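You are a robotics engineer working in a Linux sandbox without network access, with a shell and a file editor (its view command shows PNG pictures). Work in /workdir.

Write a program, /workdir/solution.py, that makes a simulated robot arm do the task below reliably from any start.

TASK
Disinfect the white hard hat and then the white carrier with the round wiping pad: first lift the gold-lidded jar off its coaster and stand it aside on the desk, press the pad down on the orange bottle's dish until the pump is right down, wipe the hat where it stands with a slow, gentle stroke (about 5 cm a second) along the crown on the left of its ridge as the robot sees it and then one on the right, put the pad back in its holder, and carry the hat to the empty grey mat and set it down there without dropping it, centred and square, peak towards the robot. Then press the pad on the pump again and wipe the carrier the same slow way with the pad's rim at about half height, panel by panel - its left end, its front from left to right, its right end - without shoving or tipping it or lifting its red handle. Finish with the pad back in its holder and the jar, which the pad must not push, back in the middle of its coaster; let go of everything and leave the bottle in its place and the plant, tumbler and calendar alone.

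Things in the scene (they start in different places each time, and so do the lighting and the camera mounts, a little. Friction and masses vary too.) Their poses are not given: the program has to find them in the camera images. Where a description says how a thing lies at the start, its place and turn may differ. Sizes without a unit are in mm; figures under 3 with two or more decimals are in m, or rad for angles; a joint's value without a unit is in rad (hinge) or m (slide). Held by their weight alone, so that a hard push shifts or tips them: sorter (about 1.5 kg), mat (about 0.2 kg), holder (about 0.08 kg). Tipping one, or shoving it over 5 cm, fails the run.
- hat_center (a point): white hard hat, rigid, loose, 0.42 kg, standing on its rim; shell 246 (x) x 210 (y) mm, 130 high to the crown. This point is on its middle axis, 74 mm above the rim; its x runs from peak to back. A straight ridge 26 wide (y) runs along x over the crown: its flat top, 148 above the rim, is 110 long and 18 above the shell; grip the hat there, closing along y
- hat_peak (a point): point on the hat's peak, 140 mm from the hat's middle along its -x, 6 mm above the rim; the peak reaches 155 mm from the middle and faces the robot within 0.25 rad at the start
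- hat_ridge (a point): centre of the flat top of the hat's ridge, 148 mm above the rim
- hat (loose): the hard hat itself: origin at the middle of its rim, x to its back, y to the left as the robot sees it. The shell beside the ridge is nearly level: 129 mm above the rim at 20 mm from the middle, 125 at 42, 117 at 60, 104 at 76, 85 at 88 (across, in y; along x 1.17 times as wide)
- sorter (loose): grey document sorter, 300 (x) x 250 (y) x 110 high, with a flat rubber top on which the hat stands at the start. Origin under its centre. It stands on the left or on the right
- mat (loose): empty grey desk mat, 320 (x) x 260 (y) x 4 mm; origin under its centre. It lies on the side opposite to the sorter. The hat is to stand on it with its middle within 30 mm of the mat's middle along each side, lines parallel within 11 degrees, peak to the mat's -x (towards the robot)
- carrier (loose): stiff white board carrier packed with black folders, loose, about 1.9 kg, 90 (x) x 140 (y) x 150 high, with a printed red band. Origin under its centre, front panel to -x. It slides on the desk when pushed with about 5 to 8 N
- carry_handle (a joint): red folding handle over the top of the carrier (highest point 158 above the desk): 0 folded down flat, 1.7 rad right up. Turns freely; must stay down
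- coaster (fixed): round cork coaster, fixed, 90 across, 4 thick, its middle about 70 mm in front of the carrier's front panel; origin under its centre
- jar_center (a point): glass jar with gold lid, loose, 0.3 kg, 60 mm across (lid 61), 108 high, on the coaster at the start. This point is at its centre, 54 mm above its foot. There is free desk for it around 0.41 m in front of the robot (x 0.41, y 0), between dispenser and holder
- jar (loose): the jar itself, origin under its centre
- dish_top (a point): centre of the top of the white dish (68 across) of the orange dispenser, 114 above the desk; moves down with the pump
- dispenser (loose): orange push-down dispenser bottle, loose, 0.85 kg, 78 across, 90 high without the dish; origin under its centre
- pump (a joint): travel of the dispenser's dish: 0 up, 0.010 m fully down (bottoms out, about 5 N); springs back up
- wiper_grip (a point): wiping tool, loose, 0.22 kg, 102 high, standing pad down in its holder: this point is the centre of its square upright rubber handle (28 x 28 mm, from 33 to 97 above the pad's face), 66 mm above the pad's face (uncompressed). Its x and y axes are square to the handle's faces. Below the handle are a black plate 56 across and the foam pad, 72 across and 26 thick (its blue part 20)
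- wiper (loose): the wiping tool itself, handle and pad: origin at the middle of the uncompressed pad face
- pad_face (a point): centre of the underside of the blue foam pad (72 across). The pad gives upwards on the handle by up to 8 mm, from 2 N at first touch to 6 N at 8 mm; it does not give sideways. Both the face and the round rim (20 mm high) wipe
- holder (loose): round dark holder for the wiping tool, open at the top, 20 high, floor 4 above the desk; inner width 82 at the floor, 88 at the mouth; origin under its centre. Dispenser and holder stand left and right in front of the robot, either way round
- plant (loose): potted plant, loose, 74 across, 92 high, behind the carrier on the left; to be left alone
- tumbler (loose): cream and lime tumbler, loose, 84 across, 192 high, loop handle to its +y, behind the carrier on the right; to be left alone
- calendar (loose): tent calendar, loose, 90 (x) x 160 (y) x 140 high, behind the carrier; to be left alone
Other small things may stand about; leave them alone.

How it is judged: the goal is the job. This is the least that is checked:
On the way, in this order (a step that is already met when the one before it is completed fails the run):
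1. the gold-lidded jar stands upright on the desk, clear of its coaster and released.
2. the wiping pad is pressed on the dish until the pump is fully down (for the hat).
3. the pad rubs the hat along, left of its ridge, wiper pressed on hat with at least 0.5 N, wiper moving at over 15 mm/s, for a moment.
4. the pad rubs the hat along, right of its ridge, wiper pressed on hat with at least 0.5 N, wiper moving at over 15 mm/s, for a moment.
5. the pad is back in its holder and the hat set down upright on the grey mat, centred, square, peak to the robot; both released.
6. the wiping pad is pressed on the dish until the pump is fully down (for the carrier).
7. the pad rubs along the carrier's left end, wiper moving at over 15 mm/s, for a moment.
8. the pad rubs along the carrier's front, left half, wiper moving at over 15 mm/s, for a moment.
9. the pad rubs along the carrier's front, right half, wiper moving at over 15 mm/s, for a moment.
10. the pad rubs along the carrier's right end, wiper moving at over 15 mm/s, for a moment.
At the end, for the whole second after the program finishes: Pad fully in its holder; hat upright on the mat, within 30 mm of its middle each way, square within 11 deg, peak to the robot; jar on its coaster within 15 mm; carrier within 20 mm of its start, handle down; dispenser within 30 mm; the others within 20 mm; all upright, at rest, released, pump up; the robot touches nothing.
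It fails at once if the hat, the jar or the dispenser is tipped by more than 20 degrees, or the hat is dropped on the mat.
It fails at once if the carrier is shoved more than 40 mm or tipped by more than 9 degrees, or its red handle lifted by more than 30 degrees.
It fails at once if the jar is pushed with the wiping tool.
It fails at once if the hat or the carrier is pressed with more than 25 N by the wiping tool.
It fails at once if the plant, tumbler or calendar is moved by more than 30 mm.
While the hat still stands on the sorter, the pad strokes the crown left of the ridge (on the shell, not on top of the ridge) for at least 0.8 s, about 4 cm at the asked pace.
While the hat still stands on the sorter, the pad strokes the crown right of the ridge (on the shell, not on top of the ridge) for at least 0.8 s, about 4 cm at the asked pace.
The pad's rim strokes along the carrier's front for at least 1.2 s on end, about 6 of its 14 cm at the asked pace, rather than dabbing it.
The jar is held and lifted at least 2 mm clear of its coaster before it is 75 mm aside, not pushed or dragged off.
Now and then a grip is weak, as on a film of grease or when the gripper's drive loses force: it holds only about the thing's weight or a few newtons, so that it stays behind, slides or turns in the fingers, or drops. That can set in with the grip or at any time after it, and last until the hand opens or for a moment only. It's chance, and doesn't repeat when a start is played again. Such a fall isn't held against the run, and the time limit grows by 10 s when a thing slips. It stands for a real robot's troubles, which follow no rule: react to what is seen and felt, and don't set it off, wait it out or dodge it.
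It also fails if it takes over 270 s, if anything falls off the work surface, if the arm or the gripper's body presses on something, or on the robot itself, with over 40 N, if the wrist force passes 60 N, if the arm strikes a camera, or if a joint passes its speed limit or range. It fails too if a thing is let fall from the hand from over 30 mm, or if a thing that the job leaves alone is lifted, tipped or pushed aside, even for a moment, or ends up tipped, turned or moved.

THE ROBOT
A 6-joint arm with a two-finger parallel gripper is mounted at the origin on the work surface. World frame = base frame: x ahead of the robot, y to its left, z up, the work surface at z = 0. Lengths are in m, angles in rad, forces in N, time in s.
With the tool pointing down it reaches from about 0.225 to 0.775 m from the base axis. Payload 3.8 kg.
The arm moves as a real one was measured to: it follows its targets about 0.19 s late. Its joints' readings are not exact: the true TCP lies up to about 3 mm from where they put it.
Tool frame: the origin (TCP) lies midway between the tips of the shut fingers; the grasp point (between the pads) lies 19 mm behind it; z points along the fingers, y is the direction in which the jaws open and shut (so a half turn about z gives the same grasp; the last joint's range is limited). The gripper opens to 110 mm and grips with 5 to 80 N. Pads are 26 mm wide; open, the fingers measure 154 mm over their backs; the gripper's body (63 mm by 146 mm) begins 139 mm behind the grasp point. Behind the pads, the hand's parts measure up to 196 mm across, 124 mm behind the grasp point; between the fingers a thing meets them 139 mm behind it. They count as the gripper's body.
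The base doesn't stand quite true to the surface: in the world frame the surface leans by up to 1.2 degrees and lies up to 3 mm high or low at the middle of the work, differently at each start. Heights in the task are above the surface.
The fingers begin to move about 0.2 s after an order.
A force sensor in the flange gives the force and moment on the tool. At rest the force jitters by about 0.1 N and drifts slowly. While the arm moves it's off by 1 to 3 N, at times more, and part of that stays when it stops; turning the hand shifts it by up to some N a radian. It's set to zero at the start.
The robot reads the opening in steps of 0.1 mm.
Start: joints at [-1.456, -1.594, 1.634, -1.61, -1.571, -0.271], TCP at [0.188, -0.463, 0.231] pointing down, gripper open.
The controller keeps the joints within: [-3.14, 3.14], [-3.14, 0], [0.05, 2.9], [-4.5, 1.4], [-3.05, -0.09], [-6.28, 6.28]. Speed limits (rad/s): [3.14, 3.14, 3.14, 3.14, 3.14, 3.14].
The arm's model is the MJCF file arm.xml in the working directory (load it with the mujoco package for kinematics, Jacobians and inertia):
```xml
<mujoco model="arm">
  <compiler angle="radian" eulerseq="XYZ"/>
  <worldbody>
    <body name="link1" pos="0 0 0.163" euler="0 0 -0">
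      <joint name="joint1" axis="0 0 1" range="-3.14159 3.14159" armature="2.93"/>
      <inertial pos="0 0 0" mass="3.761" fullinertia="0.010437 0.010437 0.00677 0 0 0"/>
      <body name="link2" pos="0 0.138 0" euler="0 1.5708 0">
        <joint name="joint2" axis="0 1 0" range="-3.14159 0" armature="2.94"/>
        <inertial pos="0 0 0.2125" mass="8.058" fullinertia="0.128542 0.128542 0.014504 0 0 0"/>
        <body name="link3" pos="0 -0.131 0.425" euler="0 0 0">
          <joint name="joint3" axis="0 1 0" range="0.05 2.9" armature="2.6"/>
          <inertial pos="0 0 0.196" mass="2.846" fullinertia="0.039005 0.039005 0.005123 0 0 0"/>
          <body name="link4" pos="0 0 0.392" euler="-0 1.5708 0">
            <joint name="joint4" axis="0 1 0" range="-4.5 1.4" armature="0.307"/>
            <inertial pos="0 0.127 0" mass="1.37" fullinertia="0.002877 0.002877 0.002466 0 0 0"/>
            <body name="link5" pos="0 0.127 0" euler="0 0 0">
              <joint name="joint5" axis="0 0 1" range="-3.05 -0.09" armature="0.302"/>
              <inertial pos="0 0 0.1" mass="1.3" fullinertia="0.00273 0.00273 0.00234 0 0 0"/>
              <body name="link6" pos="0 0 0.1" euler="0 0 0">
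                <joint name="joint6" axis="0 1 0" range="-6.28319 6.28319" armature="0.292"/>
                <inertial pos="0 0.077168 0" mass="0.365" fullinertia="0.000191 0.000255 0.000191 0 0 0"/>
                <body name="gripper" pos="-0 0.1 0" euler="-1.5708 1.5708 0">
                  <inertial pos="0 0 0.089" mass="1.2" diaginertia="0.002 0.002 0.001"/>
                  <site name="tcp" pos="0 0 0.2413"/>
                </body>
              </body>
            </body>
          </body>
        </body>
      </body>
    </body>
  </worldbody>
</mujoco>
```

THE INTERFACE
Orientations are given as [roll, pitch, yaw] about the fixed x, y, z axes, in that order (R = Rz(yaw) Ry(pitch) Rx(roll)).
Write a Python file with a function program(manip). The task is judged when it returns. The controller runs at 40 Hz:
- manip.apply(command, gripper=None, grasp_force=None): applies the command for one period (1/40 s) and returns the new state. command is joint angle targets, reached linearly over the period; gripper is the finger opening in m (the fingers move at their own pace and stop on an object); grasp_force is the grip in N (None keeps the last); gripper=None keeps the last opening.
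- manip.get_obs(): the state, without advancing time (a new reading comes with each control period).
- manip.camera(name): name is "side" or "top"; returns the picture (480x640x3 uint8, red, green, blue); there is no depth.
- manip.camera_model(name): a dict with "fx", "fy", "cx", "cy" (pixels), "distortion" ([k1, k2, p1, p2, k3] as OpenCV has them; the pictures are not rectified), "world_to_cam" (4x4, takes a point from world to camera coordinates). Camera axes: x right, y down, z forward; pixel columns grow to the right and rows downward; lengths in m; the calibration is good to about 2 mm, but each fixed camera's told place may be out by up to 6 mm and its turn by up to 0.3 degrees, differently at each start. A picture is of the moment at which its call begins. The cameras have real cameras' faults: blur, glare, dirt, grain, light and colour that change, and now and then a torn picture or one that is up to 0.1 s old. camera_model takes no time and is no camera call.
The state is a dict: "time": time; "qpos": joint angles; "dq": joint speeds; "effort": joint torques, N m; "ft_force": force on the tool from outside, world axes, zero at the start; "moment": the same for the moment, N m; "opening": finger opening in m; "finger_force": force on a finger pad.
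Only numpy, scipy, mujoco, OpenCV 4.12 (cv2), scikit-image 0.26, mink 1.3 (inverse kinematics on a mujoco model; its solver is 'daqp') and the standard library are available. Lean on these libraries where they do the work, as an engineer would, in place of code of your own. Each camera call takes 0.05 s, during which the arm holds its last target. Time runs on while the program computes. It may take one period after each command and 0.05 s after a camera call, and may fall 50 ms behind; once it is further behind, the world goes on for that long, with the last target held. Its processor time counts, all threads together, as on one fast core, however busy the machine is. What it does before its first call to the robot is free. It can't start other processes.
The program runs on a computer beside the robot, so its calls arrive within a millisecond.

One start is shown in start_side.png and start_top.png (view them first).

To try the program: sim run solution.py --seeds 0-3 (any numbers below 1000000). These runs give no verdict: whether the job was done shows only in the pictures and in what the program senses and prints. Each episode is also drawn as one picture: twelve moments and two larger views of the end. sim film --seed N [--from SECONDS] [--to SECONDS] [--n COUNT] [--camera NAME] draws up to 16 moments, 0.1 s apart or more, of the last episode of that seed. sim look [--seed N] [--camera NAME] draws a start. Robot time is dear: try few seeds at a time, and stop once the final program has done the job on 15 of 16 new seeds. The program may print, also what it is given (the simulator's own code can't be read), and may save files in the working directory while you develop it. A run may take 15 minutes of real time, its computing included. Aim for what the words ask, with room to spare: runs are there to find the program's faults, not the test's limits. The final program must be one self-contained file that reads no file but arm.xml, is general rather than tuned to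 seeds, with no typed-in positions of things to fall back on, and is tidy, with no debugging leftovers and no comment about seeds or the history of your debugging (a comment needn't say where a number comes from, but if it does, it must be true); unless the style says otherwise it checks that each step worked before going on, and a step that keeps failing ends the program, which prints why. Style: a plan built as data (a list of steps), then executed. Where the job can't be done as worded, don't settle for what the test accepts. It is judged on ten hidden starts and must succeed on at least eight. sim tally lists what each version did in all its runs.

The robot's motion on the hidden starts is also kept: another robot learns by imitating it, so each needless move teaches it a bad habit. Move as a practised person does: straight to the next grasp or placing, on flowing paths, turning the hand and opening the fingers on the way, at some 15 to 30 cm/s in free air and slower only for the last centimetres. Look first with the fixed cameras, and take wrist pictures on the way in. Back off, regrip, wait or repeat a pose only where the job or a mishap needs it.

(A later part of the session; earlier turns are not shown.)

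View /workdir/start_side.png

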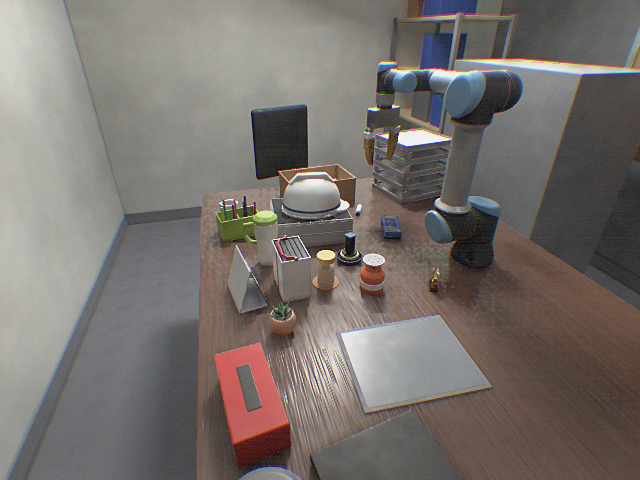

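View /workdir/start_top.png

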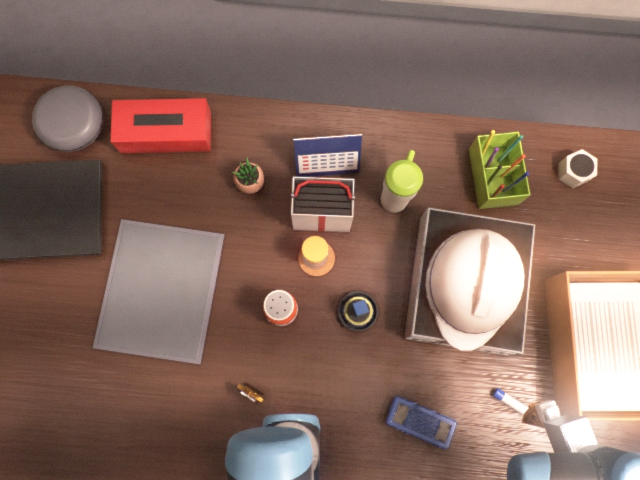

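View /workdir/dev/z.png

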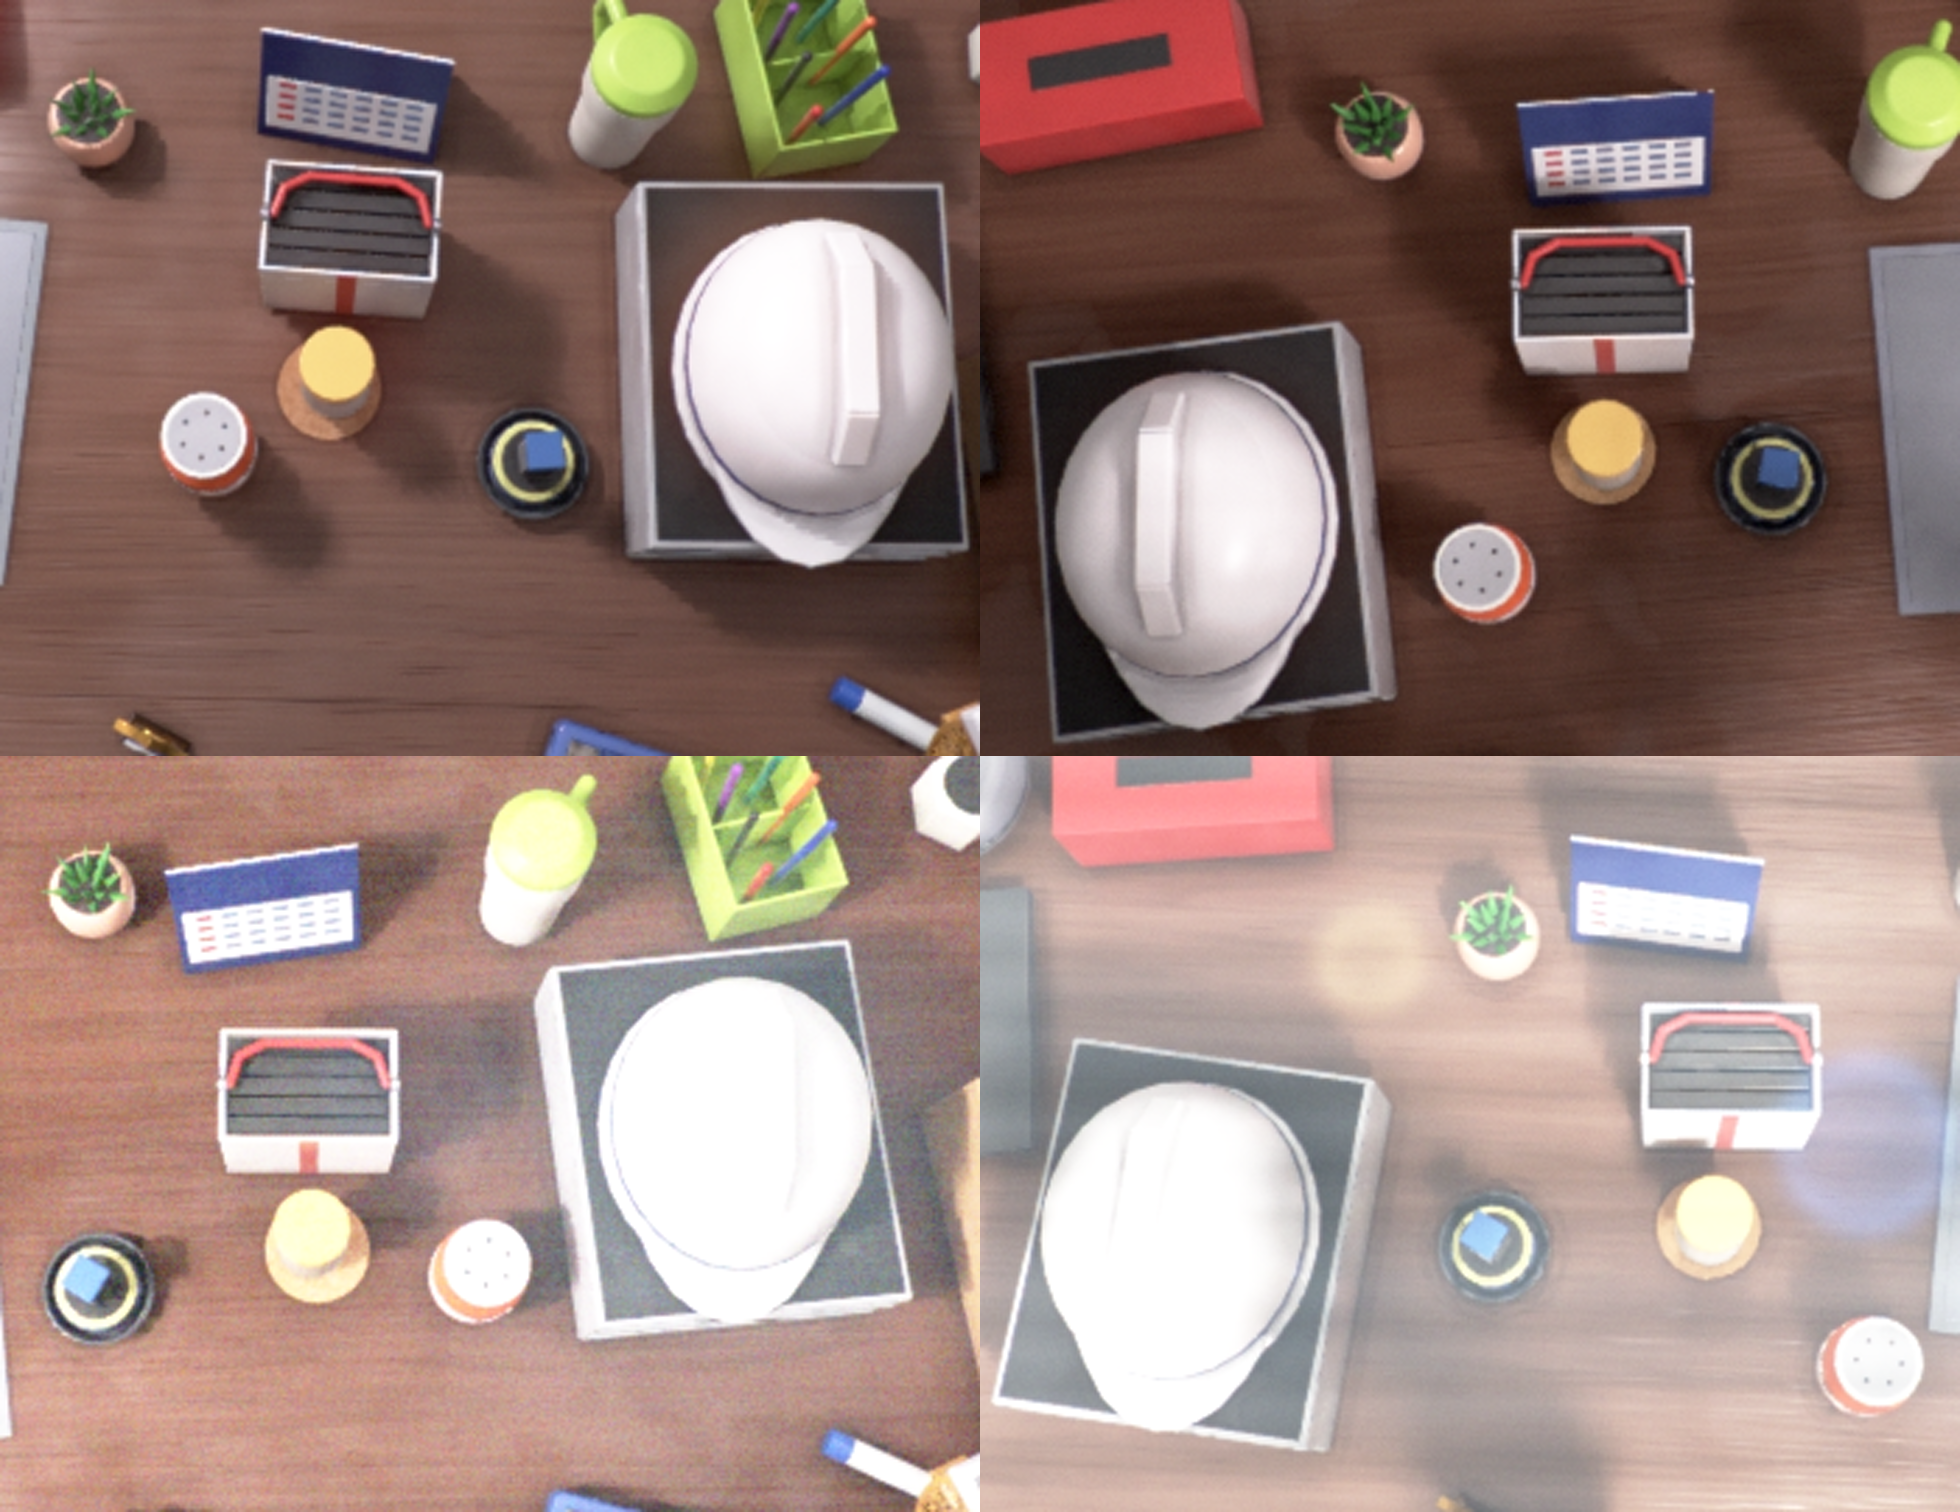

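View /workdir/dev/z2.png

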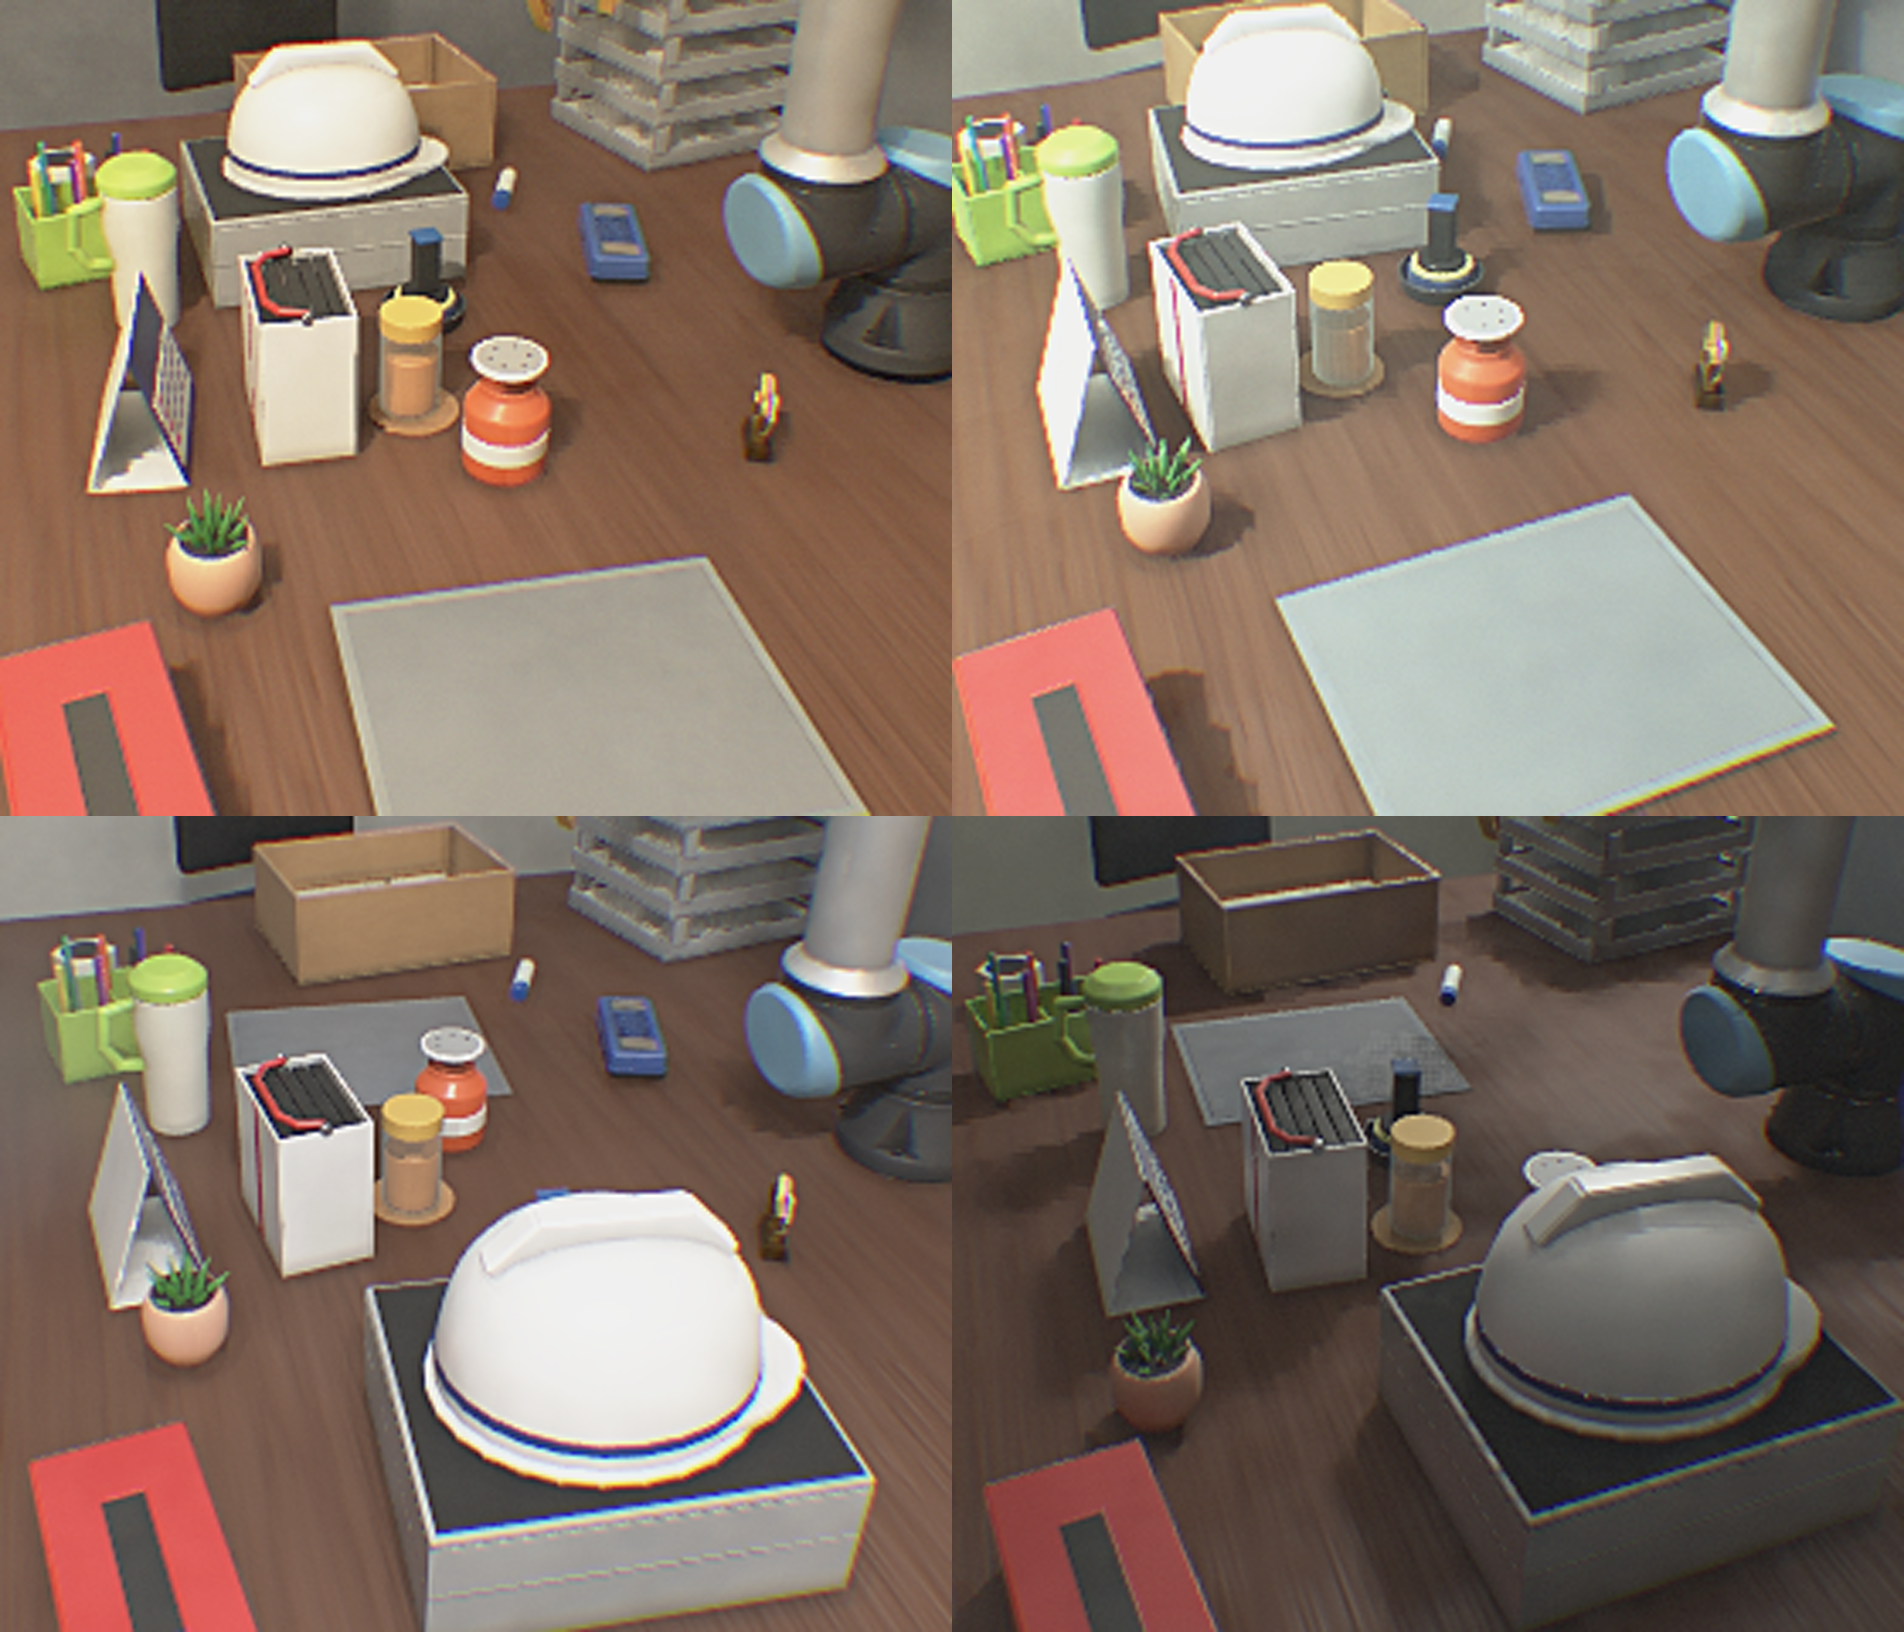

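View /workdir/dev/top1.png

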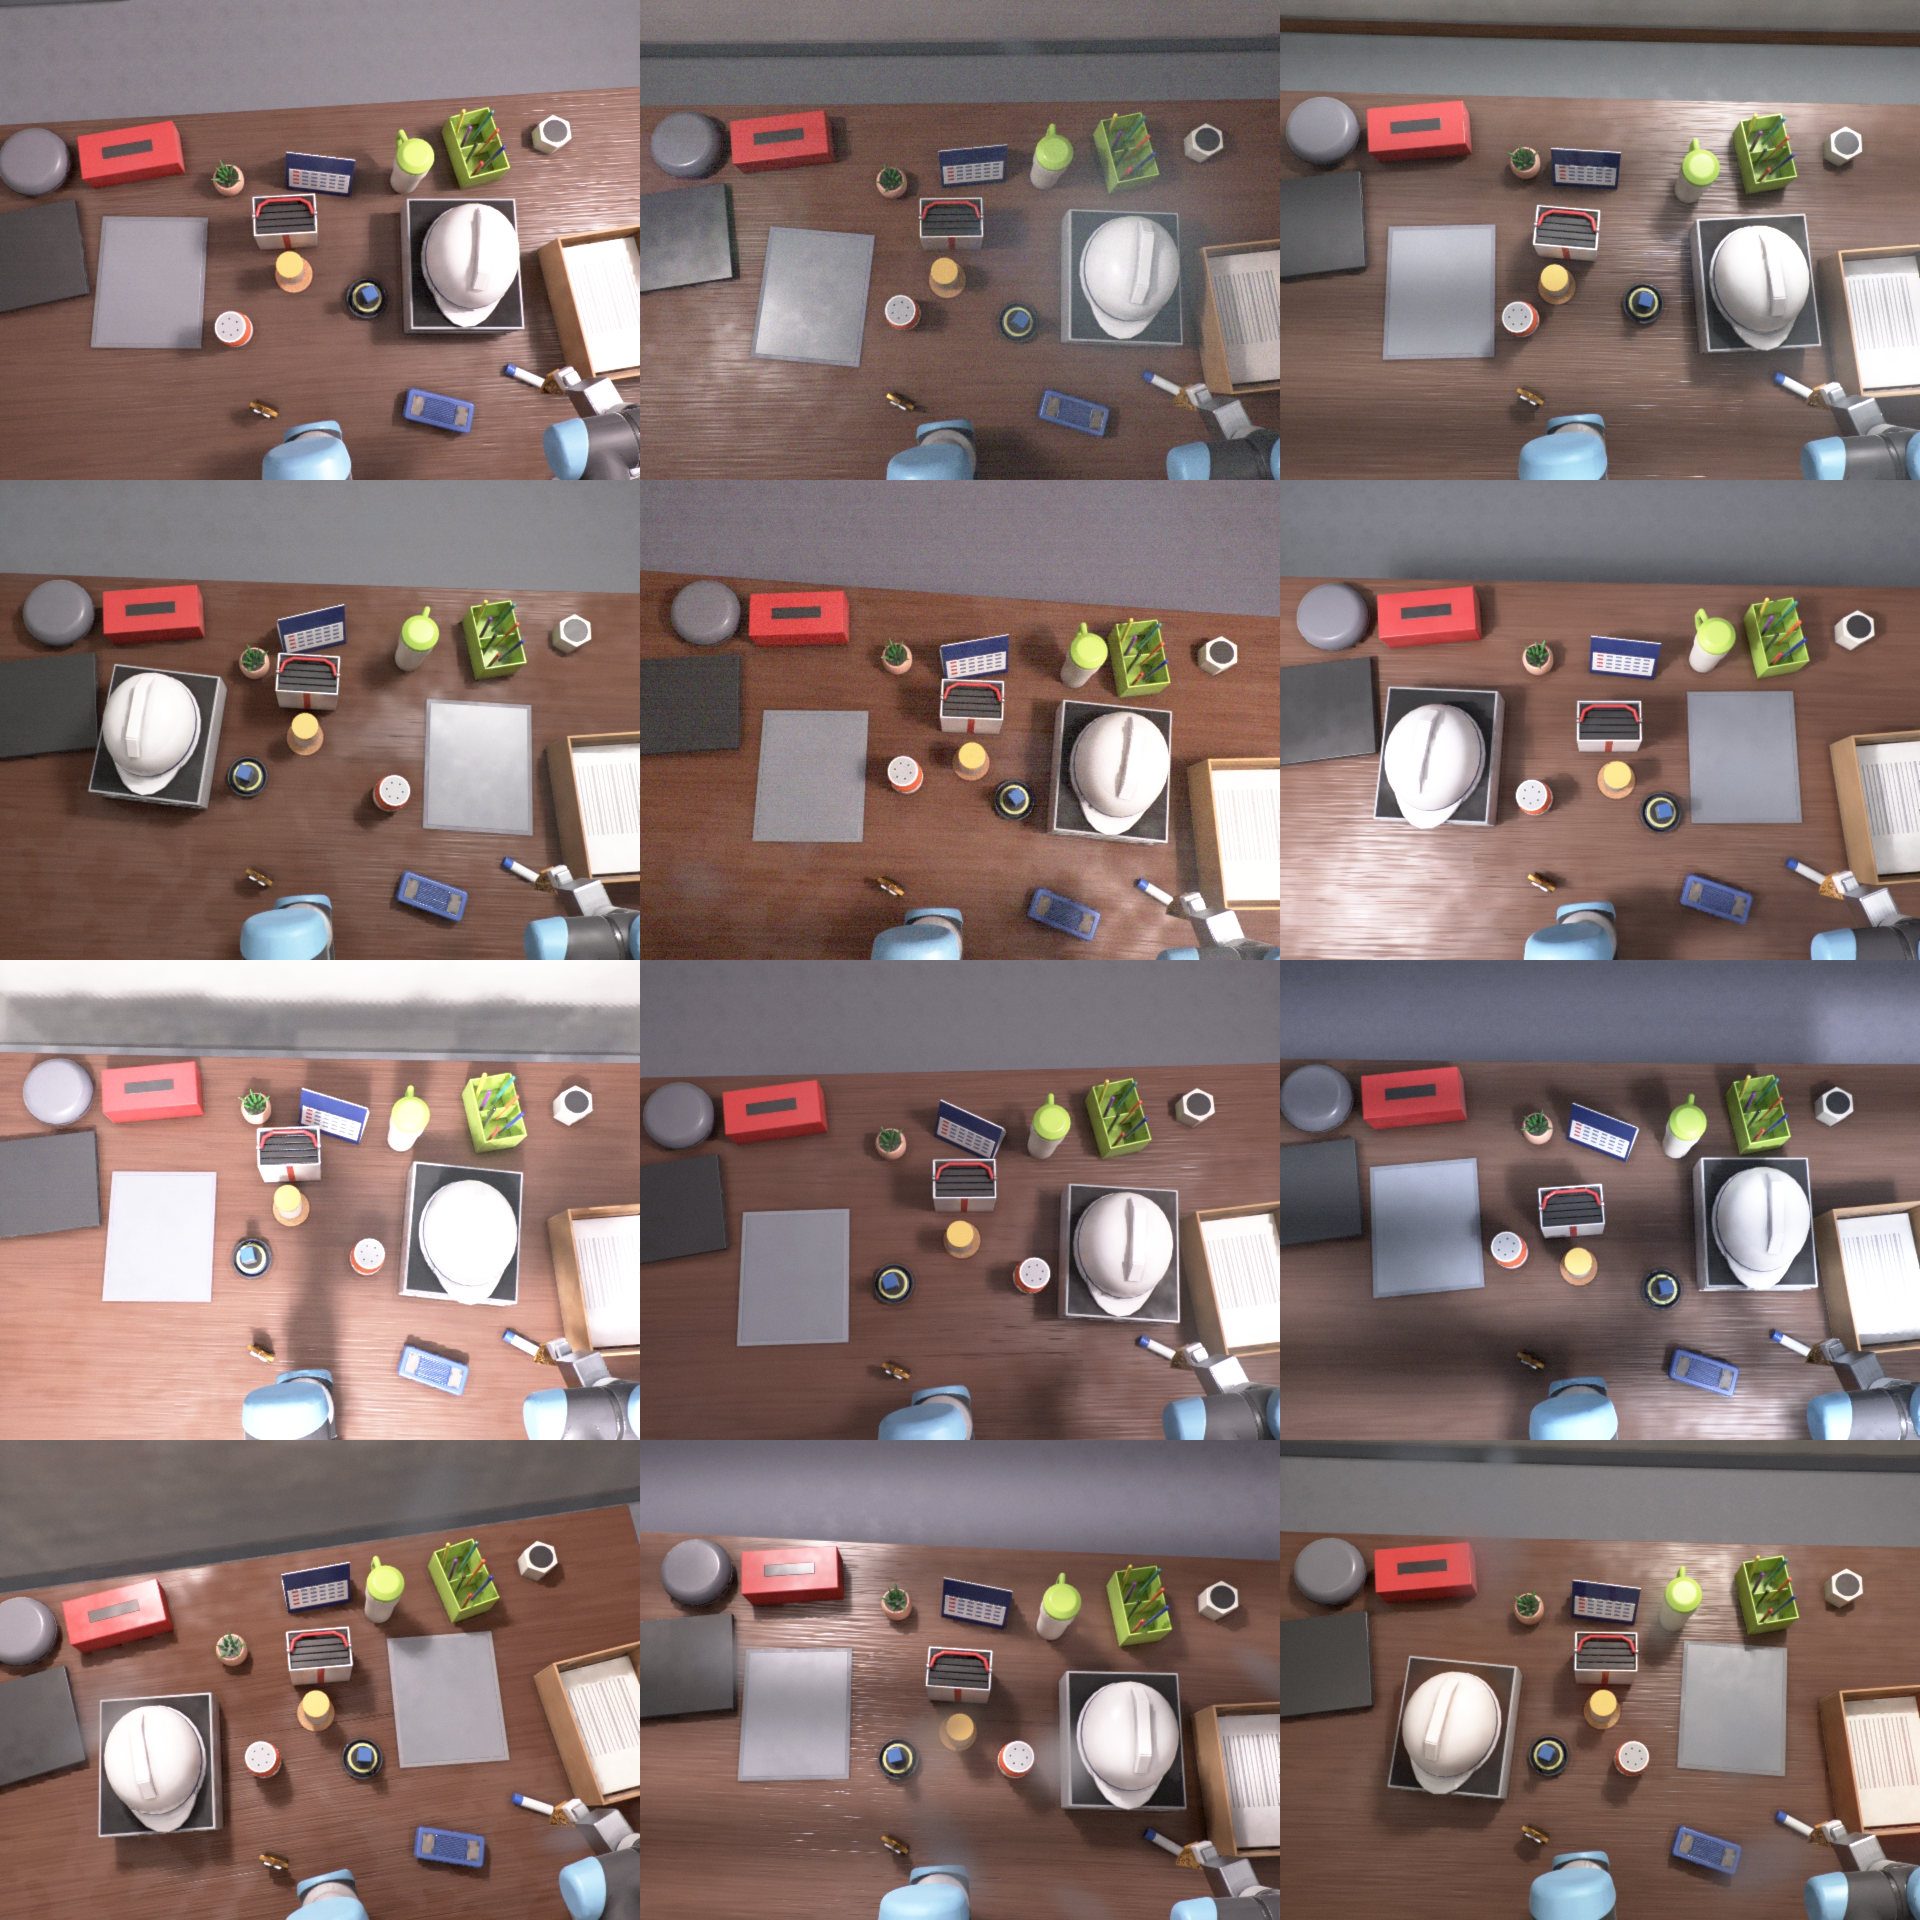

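```bash
cd /workdir; cat > dev/util.py <<'E'
import pickle,cv2,numpy as np
def load(s):
    d=pickle.load(open(f'/workdir/dev/cap/s{s}.pkl','rb')); return d
def proj(m,P):
    T=np.array(m['world_to_cam']);K=np.array([[m['fx'],0,m['cx']],[0,m['fy'],m['cy']],[0,0,1]])
    return cv2.projectPoints(P.reshape(-1,3).astype(float),cv2.Rodrigues(T[:3,:3])[0],T[:3,3],K,np.array(m['distortion']))[0].reshape(P.shape[:-1]+(2,))
def ortho(im,m,z,x0,x1,y0,y1,res):
    X,Y=np.meshgrid(np.arange(x1,x0,-res),np.arange(y1,y0,-res),indexing='ij')
    uv=proj(m,np.stack([X,Y,0*X+z],-1)).astype(np.float32)
    o=cv2.remap(im,uv[...,0],uv[...,1],cv2.INTER_CUBIC)
    return o
E
cd dev; python - <<'E'
from util import *
out=[]
for s,y in ((8,.34),(3,-.37),(23,.36),(19,-.39)):
    d=load(s);im=np.median(d['top'],0).astype(np.uint8)
    o=ortho(im,d['top_m'],.113,.25,.73,y-.24,y+.24,.0005)
    for k in range(0,960,40):
        cv2.line(o,(k,0),(k,8),(0,255,0));cv2.line(o,(0,k),(8,k),(0,255,0))
    out.append(o)
    T=np.array(d['top_m']['world_to_cam']);print(np.linalg.inv(T)[:3,3], np.linalg.inv(d['side_m']['world_to_cam'])[:3,3])
    print([round(f.mean(),1) for f in d['top']])
cv2.imwrite('z.png',np.vstack([np.hstack(out[:2]),np.hstack(out[2:])])[...,::-1])
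E
```

View /workdir/dev/z.png

```text
[0.32262258 0.00773263 1.45761717] [0.87972004 0.95878738 0.73426015]
[np.float64(91.8), np.float64(89.8), np.float64(92.5), np.float64(91.4), np.float64(90.1)]
[ 0.27595274 -0.01141921  1.4584539 ] [0.82555296 0.97570819 0.70878187]
[np.float64(116.7), np.float64(116.7), np.float64(115.2), np.float64(116.7), np.float64(119.0)]
[0.2929399  0.01563706 1.47397807] [0.83906761 0.95964267 0.72412793]
[np.float64(107.6), np.float64(104.1), np.float64(107.6), np.float64(107.6), np.float64(108.8)]
[ 0.29755529 -0.0256156   1.45612871] [0.84964364 0.94838499 0.73741739]
[np.float64(107.8), np.float64(102.6), np.float64(108.4), np.float64(106.6), np.float64(110.7)]
```

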